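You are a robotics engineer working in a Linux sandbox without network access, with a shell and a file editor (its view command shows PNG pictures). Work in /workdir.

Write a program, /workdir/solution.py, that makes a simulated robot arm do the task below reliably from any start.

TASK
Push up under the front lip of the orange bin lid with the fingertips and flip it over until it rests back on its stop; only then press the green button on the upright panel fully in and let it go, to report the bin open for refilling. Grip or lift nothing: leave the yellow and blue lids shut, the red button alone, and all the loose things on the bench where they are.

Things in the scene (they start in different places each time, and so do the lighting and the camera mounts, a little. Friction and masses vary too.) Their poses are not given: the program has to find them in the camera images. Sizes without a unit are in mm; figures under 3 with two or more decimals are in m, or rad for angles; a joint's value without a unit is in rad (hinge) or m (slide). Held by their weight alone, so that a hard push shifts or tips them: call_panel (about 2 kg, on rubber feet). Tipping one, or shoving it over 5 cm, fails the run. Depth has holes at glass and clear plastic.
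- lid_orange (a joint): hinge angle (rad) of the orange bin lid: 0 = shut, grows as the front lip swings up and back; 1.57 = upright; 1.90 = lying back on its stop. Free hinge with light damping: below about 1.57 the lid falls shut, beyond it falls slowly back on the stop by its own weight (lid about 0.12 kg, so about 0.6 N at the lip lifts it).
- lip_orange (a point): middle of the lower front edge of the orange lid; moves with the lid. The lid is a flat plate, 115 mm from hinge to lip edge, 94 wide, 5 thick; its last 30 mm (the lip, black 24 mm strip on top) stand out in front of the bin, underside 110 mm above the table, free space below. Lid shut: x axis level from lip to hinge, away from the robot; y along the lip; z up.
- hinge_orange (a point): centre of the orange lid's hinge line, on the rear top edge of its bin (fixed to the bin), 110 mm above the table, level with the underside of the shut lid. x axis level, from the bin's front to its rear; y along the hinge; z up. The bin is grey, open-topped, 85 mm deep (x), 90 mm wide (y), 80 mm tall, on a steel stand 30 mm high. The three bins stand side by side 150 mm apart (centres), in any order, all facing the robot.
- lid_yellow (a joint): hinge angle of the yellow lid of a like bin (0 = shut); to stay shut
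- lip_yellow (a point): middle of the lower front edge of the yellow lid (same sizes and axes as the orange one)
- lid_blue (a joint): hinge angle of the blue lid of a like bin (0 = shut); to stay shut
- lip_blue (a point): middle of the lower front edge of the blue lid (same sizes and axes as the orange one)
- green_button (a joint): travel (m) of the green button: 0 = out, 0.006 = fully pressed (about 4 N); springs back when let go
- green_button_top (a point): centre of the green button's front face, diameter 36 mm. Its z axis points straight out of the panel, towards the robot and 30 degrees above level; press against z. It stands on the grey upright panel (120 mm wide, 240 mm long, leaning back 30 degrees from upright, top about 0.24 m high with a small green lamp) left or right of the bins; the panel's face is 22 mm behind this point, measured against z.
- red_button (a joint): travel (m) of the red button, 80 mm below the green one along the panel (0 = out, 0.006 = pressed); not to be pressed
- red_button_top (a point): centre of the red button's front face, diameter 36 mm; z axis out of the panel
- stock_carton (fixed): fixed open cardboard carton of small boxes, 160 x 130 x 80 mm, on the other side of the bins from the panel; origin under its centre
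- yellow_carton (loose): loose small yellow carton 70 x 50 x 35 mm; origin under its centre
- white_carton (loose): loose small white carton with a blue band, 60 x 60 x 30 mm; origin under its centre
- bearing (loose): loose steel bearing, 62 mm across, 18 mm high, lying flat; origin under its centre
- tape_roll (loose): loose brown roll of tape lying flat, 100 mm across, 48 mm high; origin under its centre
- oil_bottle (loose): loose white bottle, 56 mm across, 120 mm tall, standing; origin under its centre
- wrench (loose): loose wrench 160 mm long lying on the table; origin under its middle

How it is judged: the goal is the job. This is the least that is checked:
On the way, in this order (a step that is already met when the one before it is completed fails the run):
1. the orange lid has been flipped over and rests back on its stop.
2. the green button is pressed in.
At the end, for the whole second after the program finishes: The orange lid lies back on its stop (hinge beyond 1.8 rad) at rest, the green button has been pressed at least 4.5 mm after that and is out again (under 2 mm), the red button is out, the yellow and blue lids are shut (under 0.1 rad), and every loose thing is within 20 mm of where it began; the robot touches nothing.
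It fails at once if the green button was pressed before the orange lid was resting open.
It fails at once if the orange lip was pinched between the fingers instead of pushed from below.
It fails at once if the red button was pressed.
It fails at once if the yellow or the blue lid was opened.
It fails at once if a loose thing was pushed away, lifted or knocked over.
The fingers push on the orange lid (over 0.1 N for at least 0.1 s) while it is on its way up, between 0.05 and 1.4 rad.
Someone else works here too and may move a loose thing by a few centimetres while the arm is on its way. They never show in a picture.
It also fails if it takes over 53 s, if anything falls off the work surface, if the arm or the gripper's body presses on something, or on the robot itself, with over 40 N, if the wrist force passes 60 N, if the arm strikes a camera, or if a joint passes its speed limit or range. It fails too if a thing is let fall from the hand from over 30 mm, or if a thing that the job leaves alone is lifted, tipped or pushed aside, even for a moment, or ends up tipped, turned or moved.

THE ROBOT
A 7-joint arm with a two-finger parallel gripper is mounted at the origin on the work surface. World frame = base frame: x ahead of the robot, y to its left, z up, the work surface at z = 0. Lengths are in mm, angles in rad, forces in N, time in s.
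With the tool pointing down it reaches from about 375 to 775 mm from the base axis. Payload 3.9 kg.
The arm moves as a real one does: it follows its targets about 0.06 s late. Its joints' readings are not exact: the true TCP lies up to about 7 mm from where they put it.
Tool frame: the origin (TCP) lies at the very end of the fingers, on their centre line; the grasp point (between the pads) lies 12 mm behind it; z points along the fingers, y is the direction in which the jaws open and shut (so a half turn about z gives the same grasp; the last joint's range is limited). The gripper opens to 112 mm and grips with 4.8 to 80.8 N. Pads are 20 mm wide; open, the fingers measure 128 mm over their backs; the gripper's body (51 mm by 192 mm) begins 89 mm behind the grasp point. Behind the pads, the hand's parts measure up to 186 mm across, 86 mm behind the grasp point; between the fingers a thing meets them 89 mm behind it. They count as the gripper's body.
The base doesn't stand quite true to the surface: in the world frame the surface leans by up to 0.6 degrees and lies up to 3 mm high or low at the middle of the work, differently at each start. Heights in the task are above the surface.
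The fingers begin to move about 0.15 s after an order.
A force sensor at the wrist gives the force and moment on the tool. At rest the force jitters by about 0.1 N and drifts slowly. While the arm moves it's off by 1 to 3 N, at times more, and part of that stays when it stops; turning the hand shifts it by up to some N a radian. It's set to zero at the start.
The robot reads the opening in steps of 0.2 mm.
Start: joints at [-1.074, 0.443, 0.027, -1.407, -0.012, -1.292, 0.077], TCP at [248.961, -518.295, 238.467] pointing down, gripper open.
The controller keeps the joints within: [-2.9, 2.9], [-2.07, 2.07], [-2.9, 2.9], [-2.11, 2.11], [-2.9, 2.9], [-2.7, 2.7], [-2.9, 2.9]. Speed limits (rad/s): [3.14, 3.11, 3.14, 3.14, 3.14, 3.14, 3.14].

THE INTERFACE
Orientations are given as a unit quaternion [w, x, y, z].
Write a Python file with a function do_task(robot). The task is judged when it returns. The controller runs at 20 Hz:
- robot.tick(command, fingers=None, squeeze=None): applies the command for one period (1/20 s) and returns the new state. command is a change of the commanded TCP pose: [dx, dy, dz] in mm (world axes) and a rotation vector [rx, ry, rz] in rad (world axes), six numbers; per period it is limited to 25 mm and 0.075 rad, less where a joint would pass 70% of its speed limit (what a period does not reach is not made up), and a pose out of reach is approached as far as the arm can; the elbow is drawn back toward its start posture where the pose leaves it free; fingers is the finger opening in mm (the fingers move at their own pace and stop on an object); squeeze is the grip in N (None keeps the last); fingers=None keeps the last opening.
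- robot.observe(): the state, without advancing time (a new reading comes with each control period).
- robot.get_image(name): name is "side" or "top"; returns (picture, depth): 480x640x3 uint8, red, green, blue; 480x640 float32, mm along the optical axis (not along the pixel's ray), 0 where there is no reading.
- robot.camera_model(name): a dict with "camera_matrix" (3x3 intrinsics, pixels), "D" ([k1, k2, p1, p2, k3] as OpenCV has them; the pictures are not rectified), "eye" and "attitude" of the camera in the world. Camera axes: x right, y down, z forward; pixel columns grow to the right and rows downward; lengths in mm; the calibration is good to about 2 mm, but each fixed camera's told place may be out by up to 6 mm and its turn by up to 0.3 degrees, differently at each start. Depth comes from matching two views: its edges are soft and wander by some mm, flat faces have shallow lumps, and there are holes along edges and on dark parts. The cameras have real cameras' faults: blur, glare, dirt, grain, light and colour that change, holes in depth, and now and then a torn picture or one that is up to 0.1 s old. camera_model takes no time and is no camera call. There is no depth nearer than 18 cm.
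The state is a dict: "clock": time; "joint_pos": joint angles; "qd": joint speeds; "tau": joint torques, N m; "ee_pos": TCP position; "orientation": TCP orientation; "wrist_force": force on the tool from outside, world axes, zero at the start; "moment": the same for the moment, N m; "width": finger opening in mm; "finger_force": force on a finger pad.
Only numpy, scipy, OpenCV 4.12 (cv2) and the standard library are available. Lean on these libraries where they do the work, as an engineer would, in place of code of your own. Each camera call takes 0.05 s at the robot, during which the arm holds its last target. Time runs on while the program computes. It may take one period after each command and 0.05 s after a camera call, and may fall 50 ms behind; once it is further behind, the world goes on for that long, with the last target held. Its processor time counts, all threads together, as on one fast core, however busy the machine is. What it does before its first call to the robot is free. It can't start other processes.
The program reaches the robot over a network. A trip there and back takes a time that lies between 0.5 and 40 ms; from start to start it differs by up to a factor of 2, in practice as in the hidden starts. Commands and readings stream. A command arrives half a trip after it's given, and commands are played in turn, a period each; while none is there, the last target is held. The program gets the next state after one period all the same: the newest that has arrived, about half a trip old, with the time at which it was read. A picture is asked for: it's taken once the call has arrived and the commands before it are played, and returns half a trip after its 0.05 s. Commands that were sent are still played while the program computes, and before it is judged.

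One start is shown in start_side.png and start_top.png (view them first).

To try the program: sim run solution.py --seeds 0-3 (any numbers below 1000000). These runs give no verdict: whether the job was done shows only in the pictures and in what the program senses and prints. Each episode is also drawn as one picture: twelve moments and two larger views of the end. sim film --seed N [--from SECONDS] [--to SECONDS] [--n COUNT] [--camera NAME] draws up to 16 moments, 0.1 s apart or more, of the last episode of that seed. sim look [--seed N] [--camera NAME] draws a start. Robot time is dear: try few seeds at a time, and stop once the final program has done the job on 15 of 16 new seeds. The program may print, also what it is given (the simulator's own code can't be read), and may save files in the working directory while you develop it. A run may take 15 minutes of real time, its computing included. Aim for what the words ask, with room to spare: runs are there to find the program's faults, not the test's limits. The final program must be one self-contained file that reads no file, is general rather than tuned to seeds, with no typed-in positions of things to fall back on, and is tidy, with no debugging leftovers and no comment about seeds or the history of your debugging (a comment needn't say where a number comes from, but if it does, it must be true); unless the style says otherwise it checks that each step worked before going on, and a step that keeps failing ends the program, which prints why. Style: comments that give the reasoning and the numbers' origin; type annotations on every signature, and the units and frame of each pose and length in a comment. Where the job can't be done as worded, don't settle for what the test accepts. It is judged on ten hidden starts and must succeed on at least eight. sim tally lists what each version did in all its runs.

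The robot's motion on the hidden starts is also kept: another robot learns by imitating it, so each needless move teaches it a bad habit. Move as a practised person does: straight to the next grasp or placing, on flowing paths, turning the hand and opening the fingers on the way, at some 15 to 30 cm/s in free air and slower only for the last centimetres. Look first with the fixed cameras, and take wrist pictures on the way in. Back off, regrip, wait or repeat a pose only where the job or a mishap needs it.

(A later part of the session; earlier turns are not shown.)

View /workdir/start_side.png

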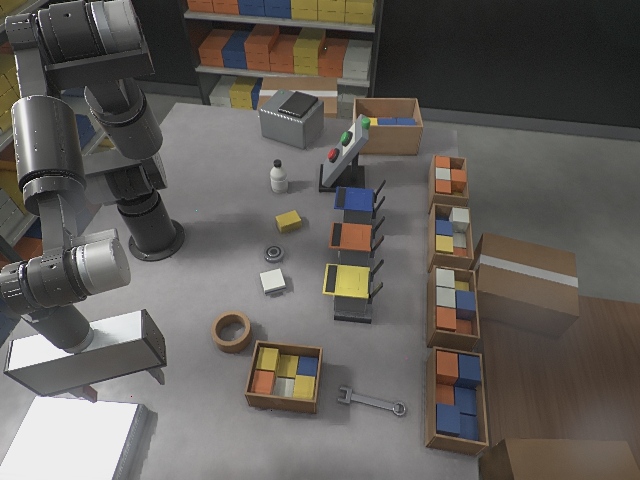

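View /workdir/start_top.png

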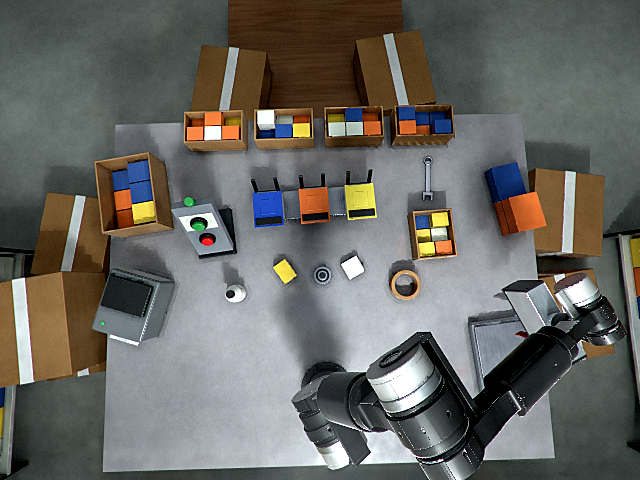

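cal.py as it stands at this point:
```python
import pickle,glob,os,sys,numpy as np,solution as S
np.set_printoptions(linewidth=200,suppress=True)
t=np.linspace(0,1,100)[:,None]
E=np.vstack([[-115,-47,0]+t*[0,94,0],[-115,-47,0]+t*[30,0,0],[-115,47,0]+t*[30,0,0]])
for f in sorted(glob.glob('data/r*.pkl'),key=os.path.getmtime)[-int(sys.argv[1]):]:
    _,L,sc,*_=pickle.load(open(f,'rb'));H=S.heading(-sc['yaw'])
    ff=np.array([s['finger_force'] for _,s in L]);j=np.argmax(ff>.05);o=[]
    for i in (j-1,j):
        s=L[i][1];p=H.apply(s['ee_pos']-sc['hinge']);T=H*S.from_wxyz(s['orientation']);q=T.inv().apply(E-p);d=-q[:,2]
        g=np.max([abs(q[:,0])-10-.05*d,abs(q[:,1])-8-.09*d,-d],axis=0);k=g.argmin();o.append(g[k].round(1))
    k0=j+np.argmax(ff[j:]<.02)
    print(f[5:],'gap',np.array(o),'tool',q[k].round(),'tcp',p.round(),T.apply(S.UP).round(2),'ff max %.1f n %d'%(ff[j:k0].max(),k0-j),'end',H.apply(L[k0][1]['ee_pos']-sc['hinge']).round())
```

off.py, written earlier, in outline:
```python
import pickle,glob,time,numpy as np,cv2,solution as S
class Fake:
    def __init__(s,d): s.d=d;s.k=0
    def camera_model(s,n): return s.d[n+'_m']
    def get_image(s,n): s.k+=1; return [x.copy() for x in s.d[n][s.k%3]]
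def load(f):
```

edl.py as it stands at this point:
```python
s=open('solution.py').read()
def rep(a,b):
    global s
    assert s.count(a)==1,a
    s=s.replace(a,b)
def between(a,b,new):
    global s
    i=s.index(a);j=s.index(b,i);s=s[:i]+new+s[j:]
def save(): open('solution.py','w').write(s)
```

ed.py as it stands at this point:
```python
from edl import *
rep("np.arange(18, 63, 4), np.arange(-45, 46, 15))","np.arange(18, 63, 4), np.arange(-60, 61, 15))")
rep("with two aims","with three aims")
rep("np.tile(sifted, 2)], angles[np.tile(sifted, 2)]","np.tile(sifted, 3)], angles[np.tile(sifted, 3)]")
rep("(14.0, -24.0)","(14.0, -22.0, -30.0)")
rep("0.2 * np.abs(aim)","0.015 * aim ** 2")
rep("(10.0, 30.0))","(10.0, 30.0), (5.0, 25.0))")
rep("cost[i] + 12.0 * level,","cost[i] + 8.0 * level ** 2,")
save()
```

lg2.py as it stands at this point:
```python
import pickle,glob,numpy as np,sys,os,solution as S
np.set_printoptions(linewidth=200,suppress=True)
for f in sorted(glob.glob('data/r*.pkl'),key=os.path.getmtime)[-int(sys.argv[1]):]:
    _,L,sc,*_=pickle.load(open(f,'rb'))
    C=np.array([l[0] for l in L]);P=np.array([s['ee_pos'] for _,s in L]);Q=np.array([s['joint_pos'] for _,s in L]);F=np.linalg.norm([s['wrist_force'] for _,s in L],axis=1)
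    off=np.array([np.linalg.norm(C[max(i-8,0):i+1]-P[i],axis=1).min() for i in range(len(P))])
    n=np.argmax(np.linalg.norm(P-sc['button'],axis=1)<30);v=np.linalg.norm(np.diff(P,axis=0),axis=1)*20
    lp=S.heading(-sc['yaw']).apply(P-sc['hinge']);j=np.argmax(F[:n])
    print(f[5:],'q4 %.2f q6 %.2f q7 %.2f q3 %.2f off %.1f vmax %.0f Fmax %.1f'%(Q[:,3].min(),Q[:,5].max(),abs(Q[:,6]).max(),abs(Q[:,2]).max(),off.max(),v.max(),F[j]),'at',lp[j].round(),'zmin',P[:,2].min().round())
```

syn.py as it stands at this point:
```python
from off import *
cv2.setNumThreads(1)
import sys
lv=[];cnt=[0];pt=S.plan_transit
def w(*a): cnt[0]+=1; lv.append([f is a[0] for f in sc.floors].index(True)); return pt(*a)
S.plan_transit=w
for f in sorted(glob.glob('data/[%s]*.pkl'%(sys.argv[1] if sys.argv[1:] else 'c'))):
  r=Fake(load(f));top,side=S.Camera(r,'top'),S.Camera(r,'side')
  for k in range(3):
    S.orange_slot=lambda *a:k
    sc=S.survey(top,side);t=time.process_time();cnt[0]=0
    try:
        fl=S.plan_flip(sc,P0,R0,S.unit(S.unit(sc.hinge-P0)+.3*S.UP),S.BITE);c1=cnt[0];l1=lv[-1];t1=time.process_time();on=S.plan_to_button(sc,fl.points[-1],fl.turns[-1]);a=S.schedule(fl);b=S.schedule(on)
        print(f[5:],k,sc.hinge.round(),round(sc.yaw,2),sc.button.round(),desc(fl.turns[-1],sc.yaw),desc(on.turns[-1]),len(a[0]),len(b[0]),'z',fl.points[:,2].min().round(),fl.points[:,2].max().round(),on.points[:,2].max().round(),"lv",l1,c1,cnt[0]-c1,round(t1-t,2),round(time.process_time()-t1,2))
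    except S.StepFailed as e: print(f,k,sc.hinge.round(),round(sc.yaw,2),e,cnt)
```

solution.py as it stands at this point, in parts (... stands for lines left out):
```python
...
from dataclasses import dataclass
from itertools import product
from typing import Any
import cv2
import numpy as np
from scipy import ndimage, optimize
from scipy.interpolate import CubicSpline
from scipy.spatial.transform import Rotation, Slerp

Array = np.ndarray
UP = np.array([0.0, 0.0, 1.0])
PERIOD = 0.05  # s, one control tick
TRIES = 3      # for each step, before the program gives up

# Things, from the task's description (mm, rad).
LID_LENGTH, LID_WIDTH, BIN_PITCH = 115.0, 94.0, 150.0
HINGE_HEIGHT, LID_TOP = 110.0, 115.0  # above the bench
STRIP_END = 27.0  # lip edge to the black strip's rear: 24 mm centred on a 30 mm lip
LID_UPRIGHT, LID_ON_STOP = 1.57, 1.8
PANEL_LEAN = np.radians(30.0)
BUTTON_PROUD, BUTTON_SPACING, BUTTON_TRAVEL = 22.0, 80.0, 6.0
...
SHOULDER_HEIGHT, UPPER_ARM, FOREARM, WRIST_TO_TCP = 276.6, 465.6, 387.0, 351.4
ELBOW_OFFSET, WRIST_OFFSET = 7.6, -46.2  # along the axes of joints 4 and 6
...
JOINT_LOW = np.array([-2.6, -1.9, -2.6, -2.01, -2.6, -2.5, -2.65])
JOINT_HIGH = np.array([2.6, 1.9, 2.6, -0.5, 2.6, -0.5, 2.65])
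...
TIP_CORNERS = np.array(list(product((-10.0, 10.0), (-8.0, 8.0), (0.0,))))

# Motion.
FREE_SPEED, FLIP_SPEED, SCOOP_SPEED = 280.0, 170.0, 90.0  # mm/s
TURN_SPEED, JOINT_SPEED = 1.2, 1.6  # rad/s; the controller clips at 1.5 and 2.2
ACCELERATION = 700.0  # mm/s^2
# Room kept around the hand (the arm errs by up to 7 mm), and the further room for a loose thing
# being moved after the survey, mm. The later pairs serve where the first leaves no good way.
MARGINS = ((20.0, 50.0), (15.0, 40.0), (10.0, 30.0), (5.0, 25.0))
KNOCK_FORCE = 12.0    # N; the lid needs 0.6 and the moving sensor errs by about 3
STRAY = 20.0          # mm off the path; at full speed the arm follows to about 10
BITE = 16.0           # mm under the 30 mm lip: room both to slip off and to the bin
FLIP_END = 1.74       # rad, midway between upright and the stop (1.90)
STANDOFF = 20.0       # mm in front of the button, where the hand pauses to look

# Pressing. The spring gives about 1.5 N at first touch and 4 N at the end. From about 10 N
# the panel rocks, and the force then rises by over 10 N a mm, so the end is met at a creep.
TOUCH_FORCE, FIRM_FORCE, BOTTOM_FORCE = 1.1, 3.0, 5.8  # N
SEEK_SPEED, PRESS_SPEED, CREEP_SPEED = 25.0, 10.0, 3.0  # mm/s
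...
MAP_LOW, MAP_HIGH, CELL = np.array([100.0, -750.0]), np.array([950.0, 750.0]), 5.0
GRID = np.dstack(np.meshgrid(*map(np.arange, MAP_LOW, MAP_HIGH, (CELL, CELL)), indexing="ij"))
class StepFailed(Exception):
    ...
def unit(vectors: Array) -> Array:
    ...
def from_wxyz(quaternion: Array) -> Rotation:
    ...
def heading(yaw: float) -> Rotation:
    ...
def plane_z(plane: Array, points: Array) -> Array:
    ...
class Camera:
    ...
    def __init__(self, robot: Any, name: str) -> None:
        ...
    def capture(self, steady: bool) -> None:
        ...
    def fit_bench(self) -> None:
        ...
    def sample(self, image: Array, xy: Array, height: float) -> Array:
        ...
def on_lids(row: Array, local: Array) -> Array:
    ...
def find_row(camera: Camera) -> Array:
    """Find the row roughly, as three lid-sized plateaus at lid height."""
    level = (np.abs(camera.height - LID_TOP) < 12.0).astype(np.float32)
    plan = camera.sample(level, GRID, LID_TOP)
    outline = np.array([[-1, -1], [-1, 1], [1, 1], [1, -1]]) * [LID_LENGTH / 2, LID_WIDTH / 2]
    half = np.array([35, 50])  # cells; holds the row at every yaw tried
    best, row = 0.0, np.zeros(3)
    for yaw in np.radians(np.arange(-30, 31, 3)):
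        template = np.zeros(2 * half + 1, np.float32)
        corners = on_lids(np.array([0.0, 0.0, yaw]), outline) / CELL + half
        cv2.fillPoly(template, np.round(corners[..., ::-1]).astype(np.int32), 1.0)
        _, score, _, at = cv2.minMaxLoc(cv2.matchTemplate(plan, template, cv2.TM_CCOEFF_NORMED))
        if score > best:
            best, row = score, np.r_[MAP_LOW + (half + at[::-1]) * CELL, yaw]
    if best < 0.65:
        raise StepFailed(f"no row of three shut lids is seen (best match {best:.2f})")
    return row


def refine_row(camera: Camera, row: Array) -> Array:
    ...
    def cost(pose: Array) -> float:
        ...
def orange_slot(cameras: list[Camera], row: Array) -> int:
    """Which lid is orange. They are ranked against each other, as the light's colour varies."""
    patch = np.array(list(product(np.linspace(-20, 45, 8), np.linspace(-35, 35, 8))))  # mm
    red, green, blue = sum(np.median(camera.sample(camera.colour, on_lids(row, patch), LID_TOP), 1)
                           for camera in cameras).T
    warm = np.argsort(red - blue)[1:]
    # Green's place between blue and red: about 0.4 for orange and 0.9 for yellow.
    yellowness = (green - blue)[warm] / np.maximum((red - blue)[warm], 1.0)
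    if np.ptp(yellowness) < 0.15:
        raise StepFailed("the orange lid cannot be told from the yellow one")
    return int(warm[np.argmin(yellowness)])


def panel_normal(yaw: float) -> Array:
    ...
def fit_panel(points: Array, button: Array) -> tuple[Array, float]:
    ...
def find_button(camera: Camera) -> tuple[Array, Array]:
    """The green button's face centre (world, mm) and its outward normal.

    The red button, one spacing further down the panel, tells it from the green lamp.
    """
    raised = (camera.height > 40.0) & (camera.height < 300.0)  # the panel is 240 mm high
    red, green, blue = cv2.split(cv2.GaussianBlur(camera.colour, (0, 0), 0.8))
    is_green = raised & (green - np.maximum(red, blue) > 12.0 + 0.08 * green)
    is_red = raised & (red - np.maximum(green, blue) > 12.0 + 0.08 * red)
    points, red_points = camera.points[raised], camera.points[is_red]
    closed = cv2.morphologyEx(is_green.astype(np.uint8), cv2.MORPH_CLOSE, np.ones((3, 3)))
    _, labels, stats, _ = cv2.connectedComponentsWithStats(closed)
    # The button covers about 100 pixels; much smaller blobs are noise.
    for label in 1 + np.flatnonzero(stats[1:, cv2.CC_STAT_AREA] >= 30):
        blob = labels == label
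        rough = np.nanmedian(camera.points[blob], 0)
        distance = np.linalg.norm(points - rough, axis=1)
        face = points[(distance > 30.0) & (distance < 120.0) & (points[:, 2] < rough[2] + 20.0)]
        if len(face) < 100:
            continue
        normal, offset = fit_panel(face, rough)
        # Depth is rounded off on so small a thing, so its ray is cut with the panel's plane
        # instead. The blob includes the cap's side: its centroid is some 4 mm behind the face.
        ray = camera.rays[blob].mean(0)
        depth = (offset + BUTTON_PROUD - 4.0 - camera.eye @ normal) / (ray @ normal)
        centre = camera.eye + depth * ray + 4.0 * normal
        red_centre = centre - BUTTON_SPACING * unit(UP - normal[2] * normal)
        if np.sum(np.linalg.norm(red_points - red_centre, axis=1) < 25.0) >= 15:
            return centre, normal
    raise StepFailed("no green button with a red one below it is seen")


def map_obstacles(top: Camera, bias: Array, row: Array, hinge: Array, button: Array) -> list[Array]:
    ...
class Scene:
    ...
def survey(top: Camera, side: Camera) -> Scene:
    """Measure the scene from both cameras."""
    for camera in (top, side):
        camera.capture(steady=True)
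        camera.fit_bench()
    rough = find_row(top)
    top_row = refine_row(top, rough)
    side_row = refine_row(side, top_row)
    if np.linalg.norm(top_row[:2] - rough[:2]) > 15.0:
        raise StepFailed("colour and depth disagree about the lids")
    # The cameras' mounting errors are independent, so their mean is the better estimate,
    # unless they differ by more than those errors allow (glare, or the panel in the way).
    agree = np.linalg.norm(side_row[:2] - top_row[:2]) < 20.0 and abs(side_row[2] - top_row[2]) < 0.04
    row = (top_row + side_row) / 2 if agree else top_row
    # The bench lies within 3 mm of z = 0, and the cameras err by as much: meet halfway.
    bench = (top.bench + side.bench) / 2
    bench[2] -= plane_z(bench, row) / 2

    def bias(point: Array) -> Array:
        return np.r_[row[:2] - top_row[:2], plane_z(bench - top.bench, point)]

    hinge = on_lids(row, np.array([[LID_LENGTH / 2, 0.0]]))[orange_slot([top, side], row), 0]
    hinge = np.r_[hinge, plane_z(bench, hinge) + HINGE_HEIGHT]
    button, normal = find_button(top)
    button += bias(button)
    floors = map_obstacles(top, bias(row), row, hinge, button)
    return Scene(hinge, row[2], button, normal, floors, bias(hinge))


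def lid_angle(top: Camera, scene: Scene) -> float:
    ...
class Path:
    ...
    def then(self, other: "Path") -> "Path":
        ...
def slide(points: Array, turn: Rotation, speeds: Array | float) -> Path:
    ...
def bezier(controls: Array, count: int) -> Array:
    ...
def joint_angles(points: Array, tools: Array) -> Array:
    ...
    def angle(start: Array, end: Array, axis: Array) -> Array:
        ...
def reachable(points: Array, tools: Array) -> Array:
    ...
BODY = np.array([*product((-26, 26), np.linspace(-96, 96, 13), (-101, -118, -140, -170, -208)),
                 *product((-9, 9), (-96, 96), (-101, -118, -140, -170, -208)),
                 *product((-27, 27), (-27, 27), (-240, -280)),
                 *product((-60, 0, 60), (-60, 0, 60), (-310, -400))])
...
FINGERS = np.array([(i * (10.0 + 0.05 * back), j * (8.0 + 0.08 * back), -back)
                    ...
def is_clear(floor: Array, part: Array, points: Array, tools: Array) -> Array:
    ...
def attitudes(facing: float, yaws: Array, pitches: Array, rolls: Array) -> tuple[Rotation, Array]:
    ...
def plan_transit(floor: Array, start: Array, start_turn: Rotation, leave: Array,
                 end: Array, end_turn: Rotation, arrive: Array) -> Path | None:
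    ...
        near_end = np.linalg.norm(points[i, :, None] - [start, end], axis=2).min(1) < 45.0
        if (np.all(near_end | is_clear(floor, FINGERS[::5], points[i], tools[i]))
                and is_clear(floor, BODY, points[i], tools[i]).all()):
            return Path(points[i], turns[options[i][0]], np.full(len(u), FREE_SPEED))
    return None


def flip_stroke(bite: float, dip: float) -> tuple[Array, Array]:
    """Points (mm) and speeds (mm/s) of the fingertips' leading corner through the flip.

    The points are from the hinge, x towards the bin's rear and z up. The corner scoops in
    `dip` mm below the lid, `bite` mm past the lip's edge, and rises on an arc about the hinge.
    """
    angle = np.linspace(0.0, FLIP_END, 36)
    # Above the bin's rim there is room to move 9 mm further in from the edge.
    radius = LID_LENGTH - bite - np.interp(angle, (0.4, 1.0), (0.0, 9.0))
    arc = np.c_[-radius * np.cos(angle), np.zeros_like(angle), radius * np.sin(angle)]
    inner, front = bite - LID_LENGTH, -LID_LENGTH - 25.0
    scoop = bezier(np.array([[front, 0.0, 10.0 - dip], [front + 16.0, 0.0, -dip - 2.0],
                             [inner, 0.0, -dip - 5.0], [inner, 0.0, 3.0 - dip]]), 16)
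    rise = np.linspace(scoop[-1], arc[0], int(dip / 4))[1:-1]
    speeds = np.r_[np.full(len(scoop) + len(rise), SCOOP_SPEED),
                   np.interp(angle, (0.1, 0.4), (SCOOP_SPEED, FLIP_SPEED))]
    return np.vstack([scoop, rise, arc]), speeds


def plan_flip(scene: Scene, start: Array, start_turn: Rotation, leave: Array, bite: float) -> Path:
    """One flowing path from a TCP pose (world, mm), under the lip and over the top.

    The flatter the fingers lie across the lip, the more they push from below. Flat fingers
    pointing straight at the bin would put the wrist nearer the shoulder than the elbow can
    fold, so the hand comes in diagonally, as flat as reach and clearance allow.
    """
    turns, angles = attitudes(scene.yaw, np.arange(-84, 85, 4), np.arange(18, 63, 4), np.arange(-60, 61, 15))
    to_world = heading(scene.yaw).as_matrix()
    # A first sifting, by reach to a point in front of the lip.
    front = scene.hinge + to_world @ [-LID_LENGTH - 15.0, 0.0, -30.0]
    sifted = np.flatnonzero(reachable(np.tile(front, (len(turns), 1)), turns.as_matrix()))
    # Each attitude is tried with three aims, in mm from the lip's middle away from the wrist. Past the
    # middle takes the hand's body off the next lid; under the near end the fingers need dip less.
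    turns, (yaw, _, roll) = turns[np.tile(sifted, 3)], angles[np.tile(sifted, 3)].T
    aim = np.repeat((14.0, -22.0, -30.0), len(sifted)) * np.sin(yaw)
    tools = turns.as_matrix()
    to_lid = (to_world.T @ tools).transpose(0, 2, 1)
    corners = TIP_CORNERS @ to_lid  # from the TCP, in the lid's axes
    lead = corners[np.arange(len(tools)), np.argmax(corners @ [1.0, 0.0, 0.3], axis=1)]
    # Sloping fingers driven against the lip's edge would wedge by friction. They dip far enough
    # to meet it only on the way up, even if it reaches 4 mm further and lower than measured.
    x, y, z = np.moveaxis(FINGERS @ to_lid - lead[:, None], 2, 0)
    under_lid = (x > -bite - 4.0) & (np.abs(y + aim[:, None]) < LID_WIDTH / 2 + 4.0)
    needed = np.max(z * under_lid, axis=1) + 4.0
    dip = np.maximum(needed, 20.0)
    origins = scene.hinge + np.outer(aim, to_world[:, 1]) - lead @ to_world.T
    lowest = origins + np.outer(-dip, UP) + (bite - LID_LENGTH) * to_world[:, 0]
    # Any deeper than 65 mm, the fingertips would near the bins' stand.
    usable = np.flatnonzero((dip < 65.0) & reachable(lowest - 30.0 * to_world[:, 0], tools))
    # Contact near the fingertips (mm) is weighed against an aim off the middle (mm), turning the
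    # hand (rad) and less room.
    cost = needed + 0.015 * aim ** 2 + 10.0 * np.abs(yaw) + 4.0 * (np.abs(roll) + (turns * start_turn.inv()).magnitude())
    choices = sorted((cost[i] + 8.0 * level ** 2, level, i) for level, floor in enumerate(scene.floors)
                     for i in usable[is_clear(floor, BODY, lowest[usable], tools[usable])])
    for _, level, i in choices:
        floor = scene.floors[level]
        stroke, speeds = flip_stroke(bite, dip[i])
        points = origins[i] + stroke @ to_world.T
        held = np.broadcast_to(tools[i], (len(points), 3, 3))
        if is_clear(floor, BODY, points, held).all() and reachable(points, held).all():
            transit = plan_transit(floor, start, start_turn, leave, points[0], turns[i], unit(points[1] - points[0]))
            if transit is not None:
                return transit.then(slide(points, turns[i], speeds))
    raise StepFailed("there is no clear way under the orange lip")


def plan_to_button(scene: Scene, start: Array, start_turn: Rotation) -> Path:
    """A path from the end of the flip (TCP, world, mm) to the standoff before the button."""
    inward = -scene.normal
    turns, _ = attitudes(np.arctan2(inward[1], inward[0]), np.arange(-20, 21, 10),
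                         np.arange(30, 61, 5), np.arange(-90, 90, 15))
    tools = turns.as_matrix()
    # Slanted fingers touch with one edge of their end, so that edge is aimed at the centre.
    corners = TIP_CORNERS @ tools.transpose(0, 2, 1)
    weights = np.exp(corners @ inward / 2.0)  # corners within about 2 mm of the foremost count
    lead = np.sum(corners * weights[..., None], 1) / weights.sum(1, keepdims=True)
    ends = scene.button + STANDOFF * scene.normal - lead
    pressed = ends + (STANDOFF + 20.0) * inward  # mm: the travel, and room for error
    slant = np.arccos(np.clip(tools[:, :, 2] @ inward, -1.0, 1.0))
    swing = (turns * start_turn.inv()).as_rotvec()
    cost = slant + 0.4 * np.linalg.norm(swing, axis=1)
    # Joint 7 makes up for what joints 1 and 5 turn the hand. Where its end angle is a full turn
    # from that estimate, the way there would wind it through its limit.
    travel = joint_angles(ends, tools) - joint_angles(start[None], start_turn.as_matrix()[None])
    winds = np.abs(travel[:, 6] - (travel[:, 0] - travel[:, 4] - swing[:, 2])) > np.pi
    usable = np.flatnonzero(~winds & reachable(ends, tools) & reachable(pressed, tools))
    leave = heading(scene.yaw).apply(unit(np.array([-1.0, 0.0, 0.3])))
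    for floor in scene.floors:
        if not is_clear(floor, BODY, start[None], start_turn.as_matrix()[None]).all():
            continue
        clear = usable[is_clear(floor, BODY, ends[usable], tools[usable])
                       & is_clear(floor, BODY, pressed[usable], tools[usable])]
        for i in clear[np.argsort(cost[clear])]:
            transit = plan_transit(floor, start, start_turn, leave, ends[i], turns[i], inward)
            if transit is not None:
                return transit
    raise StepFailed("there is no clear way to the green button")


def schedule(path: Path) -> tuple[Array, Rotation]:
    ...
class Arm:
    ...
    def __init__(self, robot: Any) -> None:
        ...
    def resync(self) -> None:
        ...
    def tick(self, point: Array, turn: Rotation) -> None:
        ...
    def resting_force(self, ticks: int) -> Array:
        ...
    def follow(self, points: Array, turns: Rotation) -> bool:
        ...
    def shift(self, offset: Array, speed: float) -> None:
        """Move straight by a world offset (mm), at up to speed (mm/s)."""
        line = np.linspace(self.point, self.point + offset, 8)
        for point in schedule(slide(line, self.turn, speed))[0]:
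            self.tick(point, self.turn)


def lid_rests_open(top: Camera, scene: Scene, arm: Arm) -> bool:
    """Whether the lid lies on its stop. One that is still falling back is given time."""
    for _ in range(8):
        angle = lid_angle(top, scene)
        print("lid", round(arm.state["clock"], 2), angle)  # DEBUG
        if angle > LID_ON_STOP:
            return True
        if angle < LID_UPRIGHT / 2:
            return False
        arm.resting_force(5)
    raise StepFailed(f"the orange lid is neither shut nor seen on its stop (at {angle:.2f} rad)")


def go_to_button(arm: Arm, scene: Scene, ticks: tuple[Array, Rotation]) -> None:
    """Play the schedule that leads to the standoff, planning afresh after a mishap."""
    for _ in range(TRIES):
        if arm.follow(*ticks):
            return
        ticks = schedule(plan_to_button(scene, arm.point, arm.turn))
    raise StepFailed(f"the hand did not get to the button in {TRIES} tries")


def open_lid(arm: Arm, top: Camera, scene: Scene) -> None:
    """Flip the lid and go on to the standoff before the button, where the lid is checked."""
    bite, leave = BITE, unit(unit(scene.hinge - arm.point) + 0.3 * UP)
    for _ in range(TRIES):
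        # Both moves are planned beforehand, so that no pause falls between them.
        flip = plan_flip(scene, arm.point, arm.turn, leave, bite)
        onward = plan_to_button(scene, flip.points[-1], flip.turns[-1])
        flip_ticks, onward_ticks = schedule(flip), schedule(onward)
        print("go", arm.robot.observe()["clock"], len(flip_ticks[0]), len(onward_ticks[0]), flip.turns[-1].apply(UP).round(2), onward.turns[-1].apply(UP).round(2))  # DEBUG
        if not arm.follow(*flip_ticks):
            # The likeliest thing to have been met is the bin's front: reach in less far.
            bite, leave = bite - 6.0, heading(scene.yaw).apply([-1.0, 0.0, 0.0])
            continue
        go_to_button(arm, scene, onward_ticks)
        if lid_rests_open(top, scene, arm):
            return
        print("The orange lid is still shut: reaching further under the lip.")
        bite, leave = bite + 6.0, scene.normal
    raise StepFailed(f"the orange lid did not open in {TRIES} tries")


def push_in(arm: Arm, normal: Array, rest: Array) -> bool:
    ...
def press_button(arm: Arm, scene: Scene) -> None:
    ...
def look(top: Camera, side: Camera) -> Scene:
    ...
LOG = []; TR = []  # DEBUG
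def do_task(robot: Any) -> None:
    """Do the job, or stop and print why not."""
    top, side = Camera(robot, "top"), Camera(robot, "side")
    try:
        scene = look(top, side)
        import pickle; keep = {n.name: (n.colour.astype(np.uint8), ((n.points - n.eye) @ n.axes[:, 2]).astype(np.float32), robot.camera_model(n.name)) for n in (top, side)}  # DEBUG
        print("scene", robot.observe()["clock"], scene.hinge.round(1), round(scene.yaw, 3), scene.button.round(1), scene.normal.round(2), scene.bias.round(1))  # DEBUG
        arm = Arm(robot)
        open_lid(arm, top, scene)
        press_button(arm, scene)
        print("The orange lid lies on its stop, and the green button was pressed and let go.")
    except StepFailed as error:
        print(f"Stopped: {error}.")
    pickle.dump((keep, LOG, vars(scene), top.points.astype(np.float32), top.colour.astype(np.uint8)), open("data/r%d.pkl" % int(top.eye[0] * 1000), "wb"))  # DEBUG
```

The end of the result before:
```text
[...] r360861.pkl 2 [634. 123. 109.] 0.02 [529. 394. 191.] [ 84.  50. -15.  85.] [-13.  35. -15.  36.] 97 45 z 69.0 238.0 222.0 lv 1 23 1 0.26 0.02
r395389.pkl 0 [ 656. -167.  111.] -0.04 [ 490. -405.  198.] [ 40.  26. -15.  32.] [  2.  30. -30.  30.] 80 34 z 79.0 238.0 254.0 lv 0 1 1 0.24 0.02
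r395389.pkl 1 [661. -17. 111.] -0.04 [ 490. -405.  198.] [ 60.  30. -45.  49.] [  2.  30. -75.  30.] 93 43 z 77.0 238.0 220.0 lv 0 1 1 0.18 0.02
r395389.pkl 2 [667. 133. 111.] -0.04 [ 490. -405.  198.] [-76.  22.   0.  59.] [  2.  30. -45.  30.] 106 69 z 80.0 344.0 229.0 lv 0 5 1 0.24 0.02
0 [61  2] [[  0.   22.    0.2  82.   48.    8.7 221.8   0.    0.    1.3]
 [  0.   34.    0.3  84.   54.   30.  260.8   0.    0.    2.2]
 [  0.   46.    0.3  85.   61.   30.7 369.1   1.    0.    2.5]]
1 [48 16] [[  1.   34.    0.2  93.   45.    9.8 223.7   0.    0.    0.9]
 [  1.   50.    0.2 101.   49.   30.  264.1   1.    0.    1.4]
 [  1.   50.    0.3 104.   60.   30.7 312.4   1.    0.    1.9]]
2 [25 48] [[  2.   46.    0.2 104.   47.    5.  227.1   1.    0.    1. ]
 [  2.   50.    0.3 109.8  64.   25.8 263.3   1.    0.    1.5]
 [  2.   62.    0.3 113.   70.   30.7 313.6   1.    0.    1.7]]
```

```bash
cd /workdir; sed -i 's/, (5.0, 25.0))/)/' solution.py; export OMP_NUM_THREADS=1 OPENBLAS_NUM_THREADS=1; python3 st.py 2 400 2>/dev/null; sim run solution.py --seeds 2-3;  sim run solution.py --seeds 8-11; python3 lg2.py 6; python3 cal.py 6
```

```text
0 [128   1] [[  0.   22.    0.2  82.   38.    8.7 224.2   0.    0.    0.8]
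 [  0.   38.    0.3  84.   55.   30.  260.4   0.    0.    2.2]
 [  0.   50.    0.3  89.   66.   30.7 309.9   1.    0.    2.4]]
1 [99 41] [[  1.   34.    0.2  93.   45.    8.7 224.8   0.    0.    0.9]
 [  1.   50.    0.3 100.   52.1  26.  263.    1.    0.    1.5]
 [  1.   50.    0.3 104.   62.   30.7 362.6   1.    0.    2. ]]
2 [60 71] [[  2.   42.    0.2 104.   46.    8.7 225.6   1.    0.    1. ]
 [  2.   50.    0.3 110.   67.   25.  263.5   1.    0.    1.5]
 [  2.   62.    0.4 114.   73.   30.7 373.2   1.    0.    1.9]]
seed 2: ran (10.87 s, 0.47 s of it while the program computed)
  peaks (forces smoothed over 0.04 s; joint_speed as a share of its limit): {'wrist_N': 8.52, 'joint_speed': 0.22}
  printed:
    scene 0.6333 [652.1 -24.1 110.3] -0.124 [ 524.4 -364.6  189.8] [-0.86  0.08  0.5 ] [ 0.2  1.2 -3.4]
    go 0.925 91 35 [ 0.47  0.73 -0.5 ] [ 0.86  0.07 -0.5 ]
    lid 7.22 1.9145572665938024
    14:1.3 15.3:1.8 16.2:2 16.8:2.4 17.2:2.8 17.6:3 18:2.9 18.2:2.9 18.3:2.8 18.5:2.8 18.6:3 18.8:3 19:3.1 19.1:3.3 19.3:3.3 19.4:3.4 19.6:3.6 19.8:3.3 19.9:3.6 20:5.6 20.1:6.9
    The orange lid lies on its stop, and the green button was pressed and let go.
seed 3: ran (11.9 s, 0.58 s of it while the program computed)
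  peaks (forces smoothed over 0.04 s; joint_speed as a share of its limit): {'wrist_N': 7.81, 'joint_speed': 0.48}
  printed:
    scene 0.6917 [634.5 122.9 108.8] 0.021 [529.3 393.9 190.7] [-0.84  0.2   0.5 ] [ 0.9  1.8 -2.4]
    go 1.0833 97 45 [ 0.05  0.64 -0.77] [ 0.8  -0.19 -0.57]
    lid 8.18 1.8806337510234445
    16.5:-0.6 17.7:0.1 18.9:1.9 20.1:2.5 21.2:2.6 21.8:3.2 22.2:3.5 22.7:3.6 23.1:3.5 23.3:3.6 23.4:3.8 23.5:3.7 23.6:3.7 23.8:3.9 23.9:3.7 24:4.1 24.2:4.3 24.3:5.6 24.4:6.7
    The orange lid lies on its stop, and the green button was pressed and let go.
seed 2 drawn, picture: /workdir/pics/film_15_2.png
seed 3 drawn, picture: /workdir/pics/film_15_3.png
2 run
seed 8: ran (11.66 s, 0.47 s of it while the program computed)
  peaks (forces smoothed over 0.04 s; joint_speed as a share of its limit): {'wrist_N': 7.19, 'joint_speed': 0.21}
  printed:
    scene 0.6417 [649.8  46.6 109.3] 0.085 [ 488.3 -398.4  194.3] [-0.85 -0.17  0.5 ] [-1.2 -3.   0.6]
    go 0.9417 94 46 [ 0.39  0.84 -0.37] [ 0.85  0.17 -0.5 ]
    lid 7.94 1.9085776296238828
    16.3:-0.5 17.5:-0.8 18.8:-0.6 20:-0.5 21.1:1.7 22.2:1.8 23.3:2.4 24:2.9 24.6:3.1 25:3.3 25.4:3.5 25.6:3.5 25.7:3.7 25.8:4 26:3.9 26.2:3.8 26.3:4.2 26.5:4.2 26.6:6.2
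    The orange lid lies on its stop, and the green button was pressed and let go.
seed 9: ran (11.62 s, 0.61 s of it while the program computed)
  peaks (forces smoothed over 0.04 s; joint_speed as a share of its limit): {'wrist_N': 6.95, 'joint_speed': 0.43}
  printed:
    scene 0.6333 [ 691.6 -163.2  106.4] 0.083 [539.1 380.4 193. ] [-0.86  0.1   0.5 ] [-6.6  1.6  3.4]
    go 1.075 81 55 [ 0.83  0.46 -0.31] [ 0.64 -0.07 -0.77]
    lid 7.88 1.8810474029464137
    16.7:0.2 17.9:-0.5 19.1:-0.6 20.3:1.4 21.5:1.8 22.5:1.8 23.1:2.9 23.5:3 23.9:3.3 24.4:3.5 24.7:3.5 24.9:3.6 25.1:3.6 25.2:3.8 25.3:3.8 25.5:3.5 25.6:4 25.8:4.1 25.9:5.4 26:6.6
    The orange lid lies on its stop, and the green button was pressed and let go.
seed 10: ran (11.49 s, 0.47 s of it while the program computed)
  peaks (forces smoothed over 0.04 s; joint_speed as a share of its limit): {'wrist_N': 8.42, 'joint_speed': 0.26}
  printed:
    scene 0.6917 [680.1 -30.1 109.2] -0.106 [ 500.6 -352.   191.8] [-0.86 -0.13  0.5 ] [-1.5  5.   0.7]
    go 1.0 93 42 [ 0.53  0.73 -0.44] [ 0.86  0.13 -0.5 ]
    lid 7.75 1.8960597133022368
    16.2:0.3 17.4:-0.1 18.7:1.3 19.9:1.9 20.9:2.4 21.6:2.4 22:2.8 22.4:2.8 22.8:3 23.1:3 23.3:3 23.4:3.2 23.6:3.3 23.8:3.1 24:3.3 24.2:3.3 24.3:3.5 24.5:3.6 24.6:6
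    The orange lid lies on its stop, and the green button was pressed and let go.
seed 11: ran (12.01 s, 0.55 s of it while the program computed)
  peaks (forces smoothed over 0.04 s; joint_speed as a share of its limit): {'wrist_N': 7.66, 'joint_speed': 0.46}
  printed:
    scene 0.7 [656.4 140.9 110.3] -0.141 [538.3 386.6 192.3] [-0.86  0.1   0.5 ] [ 3.5 -1.7  2.3]
    go 1.075 110 33 [ 0.43 -0.55 -0.72] [ 0.78 -0.23 -0.57]
    lid 8.22 1.9175262148509713
    16.2:-0.2 17.3:-0.2 18.5:-0.1 19.6:0 20.8:0.2 21.9:0 23:-0.3 24.1:-0.4 25.2:0 26.3:1.6 27.4:1.6 28.4:2.3 29.2:2.9 29.8:3.1 30.4:3.6 30.8:4.3 31.3:4.4 31.8:4.3 32.2:7.1
    The orange lid lies on its stop, and the green button was pressed and let go.
seed 8 drawn, picture: /workdir/pics/film_19_8.png
seed 9 drawn, picture: /workdir/pics/film_19_9.png
seed 10 drawn, picture: /workdir/pics/film_19_10.png
seed 11 drawn, picture: /workdir/pics/film_19_11.png
4 run
r358333.pkl q4 -2.06 q6 -0.86 q7 0.70 q3 0.33 off 7.9 vmax 288 Fmax 3.4 at [-109. -292.  104.] zmin 79.0
r360861.pkl q4 -2.00 q6 -0.61 q7 2.57 q3 0.29 off 8.5 vmax 287 Fmax 3.4 at [-117.  131.  112.] zmin 69.0
r368184.pkl q4 -2.05 q6 -0.58 q7 2.63 q3 0.33 off 9.7 vmax 306 Fmax 4.5 at [-36.  54.  90.] zmin 75.0
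r385567.pkl q4 -2.05 q6 -0.99 q7 0.36 q3 0.38 off 6.4 vmax 288 Fmax 4.3 at [-262. -159.   52.] zmin 82.0
r394768.pkl q4 -2.06 q6 -0.94 q7 0.28 q3 0.34 off 6.3 vmax 295 Fmax 3.8 at [-102.   20.   44.] zmin 82.0
r351114.pkl q4 -2.07 q6 -0.84 q7 1.76 q3 0.39 off 9.7 vmax 303 Fmax 4.1 at [-160.  -14.  -17.] zmin 66.0
r358333.pkl gap [1.4 0.7] tool [  4. -12. -42.] tcp [-110.  -14.  -29.] [ 0.38  0.78 -0.5 ] ff max 0.6 n 29 end [  0. -17.  93.]
r360861.pkl gap [-0.1 -2.8] tool [ -9.  -8. -28.] tcp [-106.  -36.  -28.] [ 0.06  0.64 -0.76] ff max 1.0 n 27 end [  7. -42.  87.]
r368184.pkl gap [-2.9 -6.6] tool [ -4.  -3. -18.] tcp [-102.    7.  -10.] [ 0.87  0.38 -0.31] ff max 0.5 n 24 end [ 8. 10. 80.]
r385567.pkl gap [-0.5 -4.5] tool [ -6.  -5. -18.] tcp [-108.   19.  -14.] [ 0.46  0.8  -0.37] ff max 0.8 n 27 end [ 2. 19. 94.]
r394768.pkl gap [-4.4 -8. ] tool [ -2.  -1. -15.] tcp [-108.   18.   -9.] [ 0.45  0.78 -0.44] ff max 0.8 n 27 end [ 3. 18. 93.]
r351114.pkl gap [-2.4 -4.7] tool [  7.   6. -27.] tcp [-108.   -9.  -25.] [ 0.5  -0.48 -0.72] ff max 0.6 n 27 end [ 4. -5. 87.]
```

```bash
cd /workdir; export OMP_NUM_THREADS=1 OPENBLAS_NUM_THREADS=1; cat > pm.py <<'E'
from off import *
import re,types
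src=open('solution.py').read()
src=src.replace("    if best < 0.65:","    M['score']=round(best,2)\n    if best < 0.65:").replace("    if np.ptp(yellowness)","    M['y']=yellowness.round(2).tolist()\n    if np.ptp(yellowness)").replace("        if np.sum(np.linalg.norm(red_p","        M.setdefault('blob',[]).append((int(blob.sum()),int(np.sum(np.linalg.norm(red_points - red_centre, axis=1) < 25.0))))\n        if np.sum(np.linalg.norm(red_p").replace("    row = (top_row + side_row) / 2 if","    M['d']=(side_row-top_row).round(3).tolist();M['r']=(rough-top_row)[:2].round().tolist()\n    row = (top_row + side_row) / 2 if")
import sys;T=types.ModuleType('T');sys.modules['T']=T;T.M={};exec(src,T.__dict__)
rng=np.random.default_rng(0)
for f in sorted(glob.glob('data/[cr]*.pkl')):
    d=load(f);r=Fake(d);T.M.clear();sc=T.survey(T.Camera(r,'top'),T.Camera(r,'side'));print(f[5:],T.M,end=' ');o=[]
    for g,add,nz in (([.45,.45,.45],0,6),([1.5,1.5,1.5],0,3),([.6,.6,.6],95,4),([1.15,1,.75],0,10),([.8,1,1.2],0,10),([.9,1.12,.9],0,8)):
        e=dict(d)
        for n in('top','side'): e[n]=[(np.clip(i*np.array(g)+add+rng.normal(0,nz,i.shape),0,255).astype(np.uint8),z) for i,z in d[n]]
        r=Fake(e)
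        try: s2=T.survey(T.Camera(r,'top'),T.Camera(r,'side'));o.append('%.0f/%.0f'%(np.linalg.norm(s2.hinge-sc.hinge),np.linalg.norm(s2.button-sc.button)))
        except T.StepFailed as x: o.append(str(x)[:18])
    print(o)
E
python3 pm.py
sed 's/^        arm = Arm(robot)/        scene.hinge[0] -= 19; scene.bias[0] -= 19\n&/' solution.py > inj_miss.py; sed 's/^        arm = Arm(robot)/        scene.hinge[0] += 21; scene.bias[0] += 21\n&/' solution.py > inj_hit.py; sed -i 's#data/r%d#data/i%d#' inj_*.py; sim run inj_miss.py --seeds 9; sim run inj_hit.py --seeds 8
```

```text
c358333.pkl {'score': 0.91, 'd': [0.354, 2.148, -0.003], 'r': [0.0, -2.0], 'y': [0.949999988079071, 0.4099999964237213], 'blob': [(79, 0), (112, 100)]} ['0/1', '2/2', '0/1', '1/1', '1/3', '1/32']
c359790.pkl {'score': 0.91, 'd': [4.47, -12.065, -0.003], 'r': [1.0, 3.0], 'y': [0.9900000095367432, 0.49000000953674316], 'blob': [(70, 0), (94, 82)]} ['0/1', 'the orange lid can', '0/1', '0/0', '2/0', '0/0']
c360861.pkl {'score': 0.93, 'd': [1.967, 3.736, 0.002], 'r': [1.0, 0.0], 'y': [0.7900000214576721, 0.3799999952316284], 'blob': [(77, 0), (100, 92)]} ['0/1', '0/1', '0/1', '0/1', '2/1', '0/20']
c366891.pkl {'score': 0.91, 'd': [-7.194, -1.312, -0.002], 'r': [3.0, 1.0], 'y': [0.9399999976158142, 0.4000000059604645], 'blob': [(79, 0), (91, 76)]} ['0/2', '2/2', '0/2', '1/1', '1/2', '0/23']
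r340032.pkl {'score': 0.9, 'd': [-2.185, 4.678, 0.004], 'r': [0.0, 2.0], 'y': [1.0, 0.5299999713897705], 'blob': [(81, 0), (112, 77)]} ['0/1', 'the orange lid can', '0/1', '1/2', '5/1', '0/20']
r351114.pkl {'score': 0.89, 'd': [7.136, -3.383, 0.008], 'r': [0.0, -2.0], 'y': [0.9800000190734863, 0.30000001192092896], 'blob': [(72, 0), (93, 70)]} ['0/1', 'no green button wi', '0/0', '1/1', '5/2', 'no green button wi']
r357789.pkl {'score': 0.9, 'd': [0.115, -3.114, 0.009], 'r': [0.0, -3.0], 'y': [0.3100000023841858, 0.7900000214576721], 'blob': [(64, 0), (109, 89)]} ['0/1', '0/1', '0/2', '0/0', '1/1', '0/9']
r358333.pkl {'score': 0.92, 'd': [0.465, 2.128, -0.002], 'r': [0.0, -2.0], 'y': [0.9700000286102295, 0.41999998688697815], 'blob': [(74, 0), (111, 98)]} ['0/0', '2/2', '0/0', '2/2', '1/2', 'no green button wi']
r359356.pkl {'score': 0.9, 'd': [-1.479, -4.978, 0.003], 'r': [0.0, 0.0], 'y': [1.0, 0.5199999809265137], 'blob': [(80, 0), (107, 84)]} ['0/1', 'the orange lid can', '0/1', '2/2', '6/4', '1/2']
r360861.pkl {'score': 0.93, 'd': [2.102, 3.56, 0.002], 'r': [1.0, 0.0], 'y': [0.800000011920929, 0.3799999952316284], 'blob': [(73, 0), (104, 87)]} ['0/1', '0/1', '0/2', '0/1', '2/1', '0/19']
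r368184.pkl {'score': 0.92, 'd': [-13.406, 2.932, 0.007], 'r': [2.0, -0.0], 'y': [0.8899999856948853, 0.5899999737739563], 'blob': [(70, 0), (102, 74)]} ['0/2', '1/13', '0/1', '0/1', '5/3', '0/23']
r385567.pkl {'score': 0.9, 'd': [-2.297, -5.981, -0.0], 'r': [1.0, 0.0], 'y': [0.9300000071525574, 0.3700000047683716], 'blob': [(82, 0), (103, 67)]} ['0/0', '0/1', '0/1', '1/1', '2/2', 'no green button wi']
r394768.pkl {'score': 0.9, 'd': [-2.754, 10.182, 0.004], 'r': [1.0, -1.0], 'y': [0.9800000190734863, 0.3499999940395355], 'blob': [(84, 0), (100, 75)]} ['0/1', '0/1', '0/1', '1/1', '1/2', '0/1']
r395389.pkl {'score': 0.91, 'd': [4.274, 3.834, -0.006], 'r': [3.0, 2.0], 'y': [0.949999988079071, 0.4099999964237213], 'blob': [(85, 0), (110, 84)]} ['0/1', '1/0', '0/1', '1/1', '1/1', '0/24']
seed 9: ran (19.43 s, 0.83 s of it while the program computed)
  peaks (forces smoothed over 0.04 s; joint_speed as a share of its limit): {'wrist_N': 1.84, 'joint_speed': 0.5}
  printed:
    scene 0.625 [ 691.4 -163.1  106.4] 0.084 [537.5 380.2 190.8] [-0.86  0.1   0.5 ] [-6.7  1.5  3.4]
    go 0.9667 80 52 [ 0.78  0.5  -0.37] [ 0.64 -0.07 -0.77]
    lid 7.57 0.11758727241829484
    The orange lid is still shut: reaching further under the lip.
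    go 7.975 98 52 [ 0.74  0.56 -0.37] [ 0.64 -0.07 -0.77]
    lid 15.47 1.5146741840981304
    lid 15.81 1.5125258380847182
    lid 16.13 1.5171329248200685
    lid 16.47 1.5260587417639497
    lid 16.79 1.5167956141670547
    lid 17.12 1.4860549441926183
    lid 17.45 1.5044199722594227
    lid 17.78 1.5140310762875948
    Stopped: the orange lid is neither shut nor seen on its stop (at 1.51 rad).
seed 9 drawn, picture: /workdir/pics/film_20_9.png
1 run
seed 8: stopped at 53.00 s: out of time (53.0 s, 44.62 s of it while the program computed)
  peaks (forces smoothed over 0.04 s; joint_speed as a share of its limit): {'wrist_N': 47.72, 'joint_speed': 0.37}
  printed:
    scene 0.625 [649.8  46.6 109.3] 0.085 [ 488.3 -398.4  194.3] [-0.85 -0.17  0.5 ] [-1.2 -3.   0.6]
    go 15.9667 94 49 [ 0.45  0.81 -0.37] [ 0.85  0.17 -0.5 ]
    Backing off: 23 N on the hand, 1 mm off its path.
    go 31.1833 92 48 [ 0.35  0.54 -0.77] [ 0.85  0.17 -0.5 ]
    Backing off: 22 N on the hand, 5 mm off its path.
    Stopped: there is no clear way under the orange lip.
seed 8 drawn, picture: /workdir/pics/film_21_8.png
1 run
```

```bash
cd /workdir; cat > ed.py <<'E'
from edl import *
rep("FLIP_END = 1.74       # rad, midway between upright and the stop (1.90)","FLIP_END = 1.79       # rad: the lid can stall near upright, and the stop (1.90) is 10 mm on")
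rep("< 0.15:","< 0.06:")
rep("about 0.4 for orange and 0.9 for yellow.","about 0.4 for orange and 0.9 for yellow,\n    # but closer together where the picture is overexposed.")
rep("    red, green, blue = cv2.split(cv2.GaussianBlur(camera.colour, (0, 0), 0.8))\n",'''    # The grey bench gives the white balance; the button's white label must not pass for green.
    grey = np.median(camera.colour[::4, ::4][np.abs(camera.height[::4, ::4]) < 5.0], axis=0)
    red, green, blue = cv2.split(cv2.GaussianBlur(camera.colour, (0, 0), 0.8) * (grey.mean() / grey))
''')
rep('''    # The button covers about 100 pixels; much smaller blobs are noise.
    for label in 1 + np.flatnonzero(stats[1:, cv2.CC_STAT_AREA] >= 30):''','''    # The button covers about 100 pixels; the centroid of a very different blob is not its centre.
    for label in np.flatnonzero((stats[:, cv2.CC_STAT_AREA] >= 40) & (stats[:, cv2.CC_STAT_AREA] <= 180)):''')
# the stroke is aimed by nudging the hinge estimate
rep("def flip_stroke(bite: float, dip: float)","def flip_stroke(dip: float)")
rep("`bite` mm past","BITE past")
rep("LID_LENGTH - bite -","LID_LENGTH - BITE -")
rep("inner, front = bite -","inner, front = BITE -")
rep("leave: Array, bite: float) -> Path:","leave: Array, nudge: float) -> Path:")
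rep("as flat as reach and clearance allow.\n","as flat as reach and clearance allow.\n    `nudge` (mm) moves the whole stroke towards the bin's rear.\n")
rep("    # A first sifting","    hinge = scene.hinge + nudge * to_world[:, 0]\n    # A first sifting")
rep("front = scene.hinge + to_world","front = hinge + to_world")
rep("(x > -bite - 4.0)","(x > -BITE - 4.0)")
rep("origins = scene.hinge +","origins = hinge +")
rep("(bite - LID_LENGTH) * to_world","(BITE - LID_LENGTH) * to_world")
between("    choices = sorted(",'    raise StepFailed("there is no clear way under','''    choices = sorted((cost[i] + 8.0 * level ** 2, level, i) for level, floor in enumerate(scene.floors)
                     for i in usable[is_clear(floor, BODY, lowest[usable], tools[usable])])
    searches = [0] * len(scene.floors)
    for _, level, i in choices:
        if searches[level] == MAX_SEARCHES:
            continue
        floor = scene.floors[level]
        stroke, speeds = flip_stroke(dip[i])
        points = origins[i] + stroke @ to_world.T
        held = np.broadcast_to(tools[i], (len(points), 3, 3))
        if is_clear(floor, BODY, points, held).all() and reachable(points, held).all():
            searches[level] += 1
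            arrive = unit(points[1] - points[0])
            transit = plan_transit(floor, start, start_turn, leave, points[0], turns[i], arrive)
            if transit is not None:
                return transit.then(slide(points, turns[i], speeds))
''')
rep("clear[np.argsort(cost[clear])]:","clear[np.argsort(cost[clear])][:MAX_SEARCHES]:")
rep("TRIES = 3      # for each step, before the program gives up\n","TRIES = 3      # for each step, before the program gives up\nMAX_SEARCHES = 30  # transits tried per move and margin, so that planning takes seconds at most\n")
between("def lid_rests_open","def go_to_button",'''def lid_rests_open(top: Camera, scene: Scene, arm: Arm) -> bool:
    """Whether the lid lies on its stop. One that may still be falling back is given 2 s."""
    for _ in range(6):
        angle = lid_angle(top, scene)
        print("lid", round(arm.state["clock"], 2), angle)  # DEBUG
        if angle > LID_ON_STOP:
            return True
        if angle < LID_UPRIGHT:
            break
        arm.resting_force(5)
    if np.isnan(angle):
        raise StepFailed("the orange lid is not seen")
    print(f"The orange lid is at {angle:.2f} rad, not on its stop.")
    return False


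''')
rep("bite, leave = BITE, unit","nudge, leave = 0.0, unit")
rep("leave, bite)\n        onward","leave, nudge)\n        onward")
rep("bite, leave = bite - 6.0,","nudge, leave = nudge - 9.0,")
rep('''        print("The orange lid is still shut: reaching further under the lip.")
        bite, leave = bite + 6.0, scene.normal''','''        # Whether the fingers missed the lip or left the lid upright, they fell short.
        nudge, leave = nudge + 9.0, scene.normal''')
save()
E
python3 ed.py; sed -i 's/S.UP),S.BITE)/S.UP),0.)/' st.py syn.py off.py
export OMP_NUM_THREADS=1 OPENBLAS_NUM_THREADS=1; python3 pm.py | sed 's/.*blob/blob/'; cat > rt.py <<'E'
from off import *
cnt=[0];pt=S.plan_transit
def w(*a): cnt[0]+=1; return pt(*a)
S.plan_transit=w
for f in sorted(glob.glob('data/r*.pkl')):
  r=Fake(load(f));top,side=S.Camera(r,'top'),S.Camera(r,'side');o=[]
  for k in range(3):
    S.orange_slot=lambda *a:k
    sc=S.survey(top,side);fl=S.plan_flip(sc,P0,R0,S.unit(S.unit(sc.hinge-P0)+.3*S.UP),0);on=S.plan_to_button(sc,fl.points[-1],fl.turns[-1]);p,t=S.schedule(fl)
    i=np.argmin(p[:,2])+4;j=i
    while np.linalg.norm(p[j]-p[i])<40:j-=1
    for a in ((p[j],t[j],S.heading(sc.yaw).apply([-1,0,0.]),-9),(on.points[-1],on.turns[-1],sc.normal,9),(on.points[-1],on.turns[-1],sc.normal,18)):
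        t0=time.process_time();cnt[0]=0
        try: g=S.plan_flip(sc,*a);S.plan_to_button(sc,g.points[-1],g.turns[-1]);m='ok'
        except S.StepFailed: m='FAIL'
        o.append('%s %d %.1f'%(m,cnt[0],time.process_time()-t0))
  print(f[5:],o)
E
python3 rt.py
```

```text
blob': [(79, 0), (112, 101)]} ['0/1', '2/2', '0/1', '1/1', '1/2', '1/1']
blob': [(77, 0), (104, 85)]} ['0/1', 'the orange lid can', '0/1', '0/1', '2/0', '0/112']
blob': [(80, 0), (99, 92)]} ['0/1', '0/1', '0/1', '0/1', '2/2', '0/0']
blob': [(79, 0), (91, 81)]} ['0/2', '2/2', '0/2', '1/1', '1/2', '0/0']
blob': [(83, 0), (112, 77)]} ['0/1', 'the orange lid can', '0/1', '1/2', '5/1', '0/0']
blob': [(72, 0), (93, 70)]} ['0/1', 'no green button wi', '0/0', '1/1', '5/2', '0/1']
blob': [(65, 0), (110, 89)]} ['0/1', '0/1', '0/1', '0/0', '1/0', '0/0']
blob': [(74, 0), (111, 98)]} ['0/0', '2/2', '0/1', '2/1', '1/1', '1/0']
blob': [(86, 0), (112, 86)]} ['0/1', 'the orange lid can', '0/1', '2/1', '6/3', '1/108']
blob': [(78, 0), (105, 87)]} ['0/1', '0/1', '0/1', '0/1', '2/1', '0/1']
blob': [(70, 0), (102, 74)]} ['0/2', '1/13', '0/1', '0/1', '5/3', '0/2']
blob': [(82, 0), (104, 68)]} ['0/0', '0/1', '0/1', '1/1', '2/2', '0/1']
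blob': [(85, 0), (102, 75)]} ['0/1', '0/1', '0/1', '1/1', '1/1', '0/0']
blob': [(85, 0), (110, 86)]} ['0/1', '1/0', '0/1', '1/1', '1/1', '0/1']
r340032.pkl ['ok 5 0.2', 'ok 46 0.5', 'ok 66 0.7', 'ok 2 0.2', 'ok 2 0.2', 'ok 36 0.6', 'ok 2 0.3', 'ok 2 0.3', 'ok 62 1.0']
r351114.pkl ['ok 26 0.3', 'ok 42 0.5', 'FAIL 94 1.0', 'ok 2 0.2', 'ok 2 0.2', 'ok 6 0.2', 'ok 2 0.2', 'ok 2 0.2', 'ok 32 0.6']
r357789.pkl ['ok 4 0.2', 'ok 33 0.5', 'FAIL 93 1.1', 'ok 4 0.2', 'ok 2 0.2', 'ok 35 0.6', 'ok 2 0.3', 'ok 2 0.3', 'ok 32 0.6']
r358333.pkl ['ok 8 0.2', 'ok 33 0.5', 'ok 63 0.8', 'ok 41 0.4', 'ok 6 0.2', 'ok 62 0.8', 'ok 2 0.2', 'ok 2 0.2', 'ok 64 0.7']
r359356.pkl ['ok 2 0.2', 'ok 3 0.2', 'ok 33 0.6', 'ok 50 0.5', 'ok 2 0.2', 'ok 41 0.6', 'ok 2 0.2', 'ok 32 0.5', 'FAIL 91 0.9']
r360861.pkl ['ok 3 0.2', 'ok 5 0.2', 'ok 69 0.7', 'ok 2 0.1', 'ok 4 0.2', 'ok 64 0.8', 'ok 2 0.2', 'ok 32 0.5', 'ok 62 0.9']
r368184.pkl ['FAIL 90 0.7', 'ok 33 0.5', 'FAIL 91 1.1', 'ok 3 0.2', 'ok 32 0.5', 'ok 62 0.8', 'ok 56 0.5', 'ok 32 0.5', 'ok 66 0.9']
r385567.pkl ['FAIL 90 0.7', 'ok 40 0.6', 'FAIL 91 1.2', 'ok 52 0.5', 'ok 33 0.5', 'ok 65 0.8', 'ok 2 0.2', 'ok 62 0.7', 'FAIL 91 0.8']
r394768.pkl ['ok 2 0.2', 'ok 2 0.2', 'ok 62 0.8', 'ok 3 0.2', 'ok 2 0.2', 'ok 67 0.9', 'ok 2 0.2', 'ok 5 0.3', 'FAIL 94 0.9']
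r395389.pkl ['ok 2 0.2', 'ok 3 0.2', 'ok 32 0.5', 'ok 5 0.2', 'ok 2 0.2', 'ok 33 0.5', 'ok 2 0.2', 'ok 37 0.4', 'ok 65 0.7']
```

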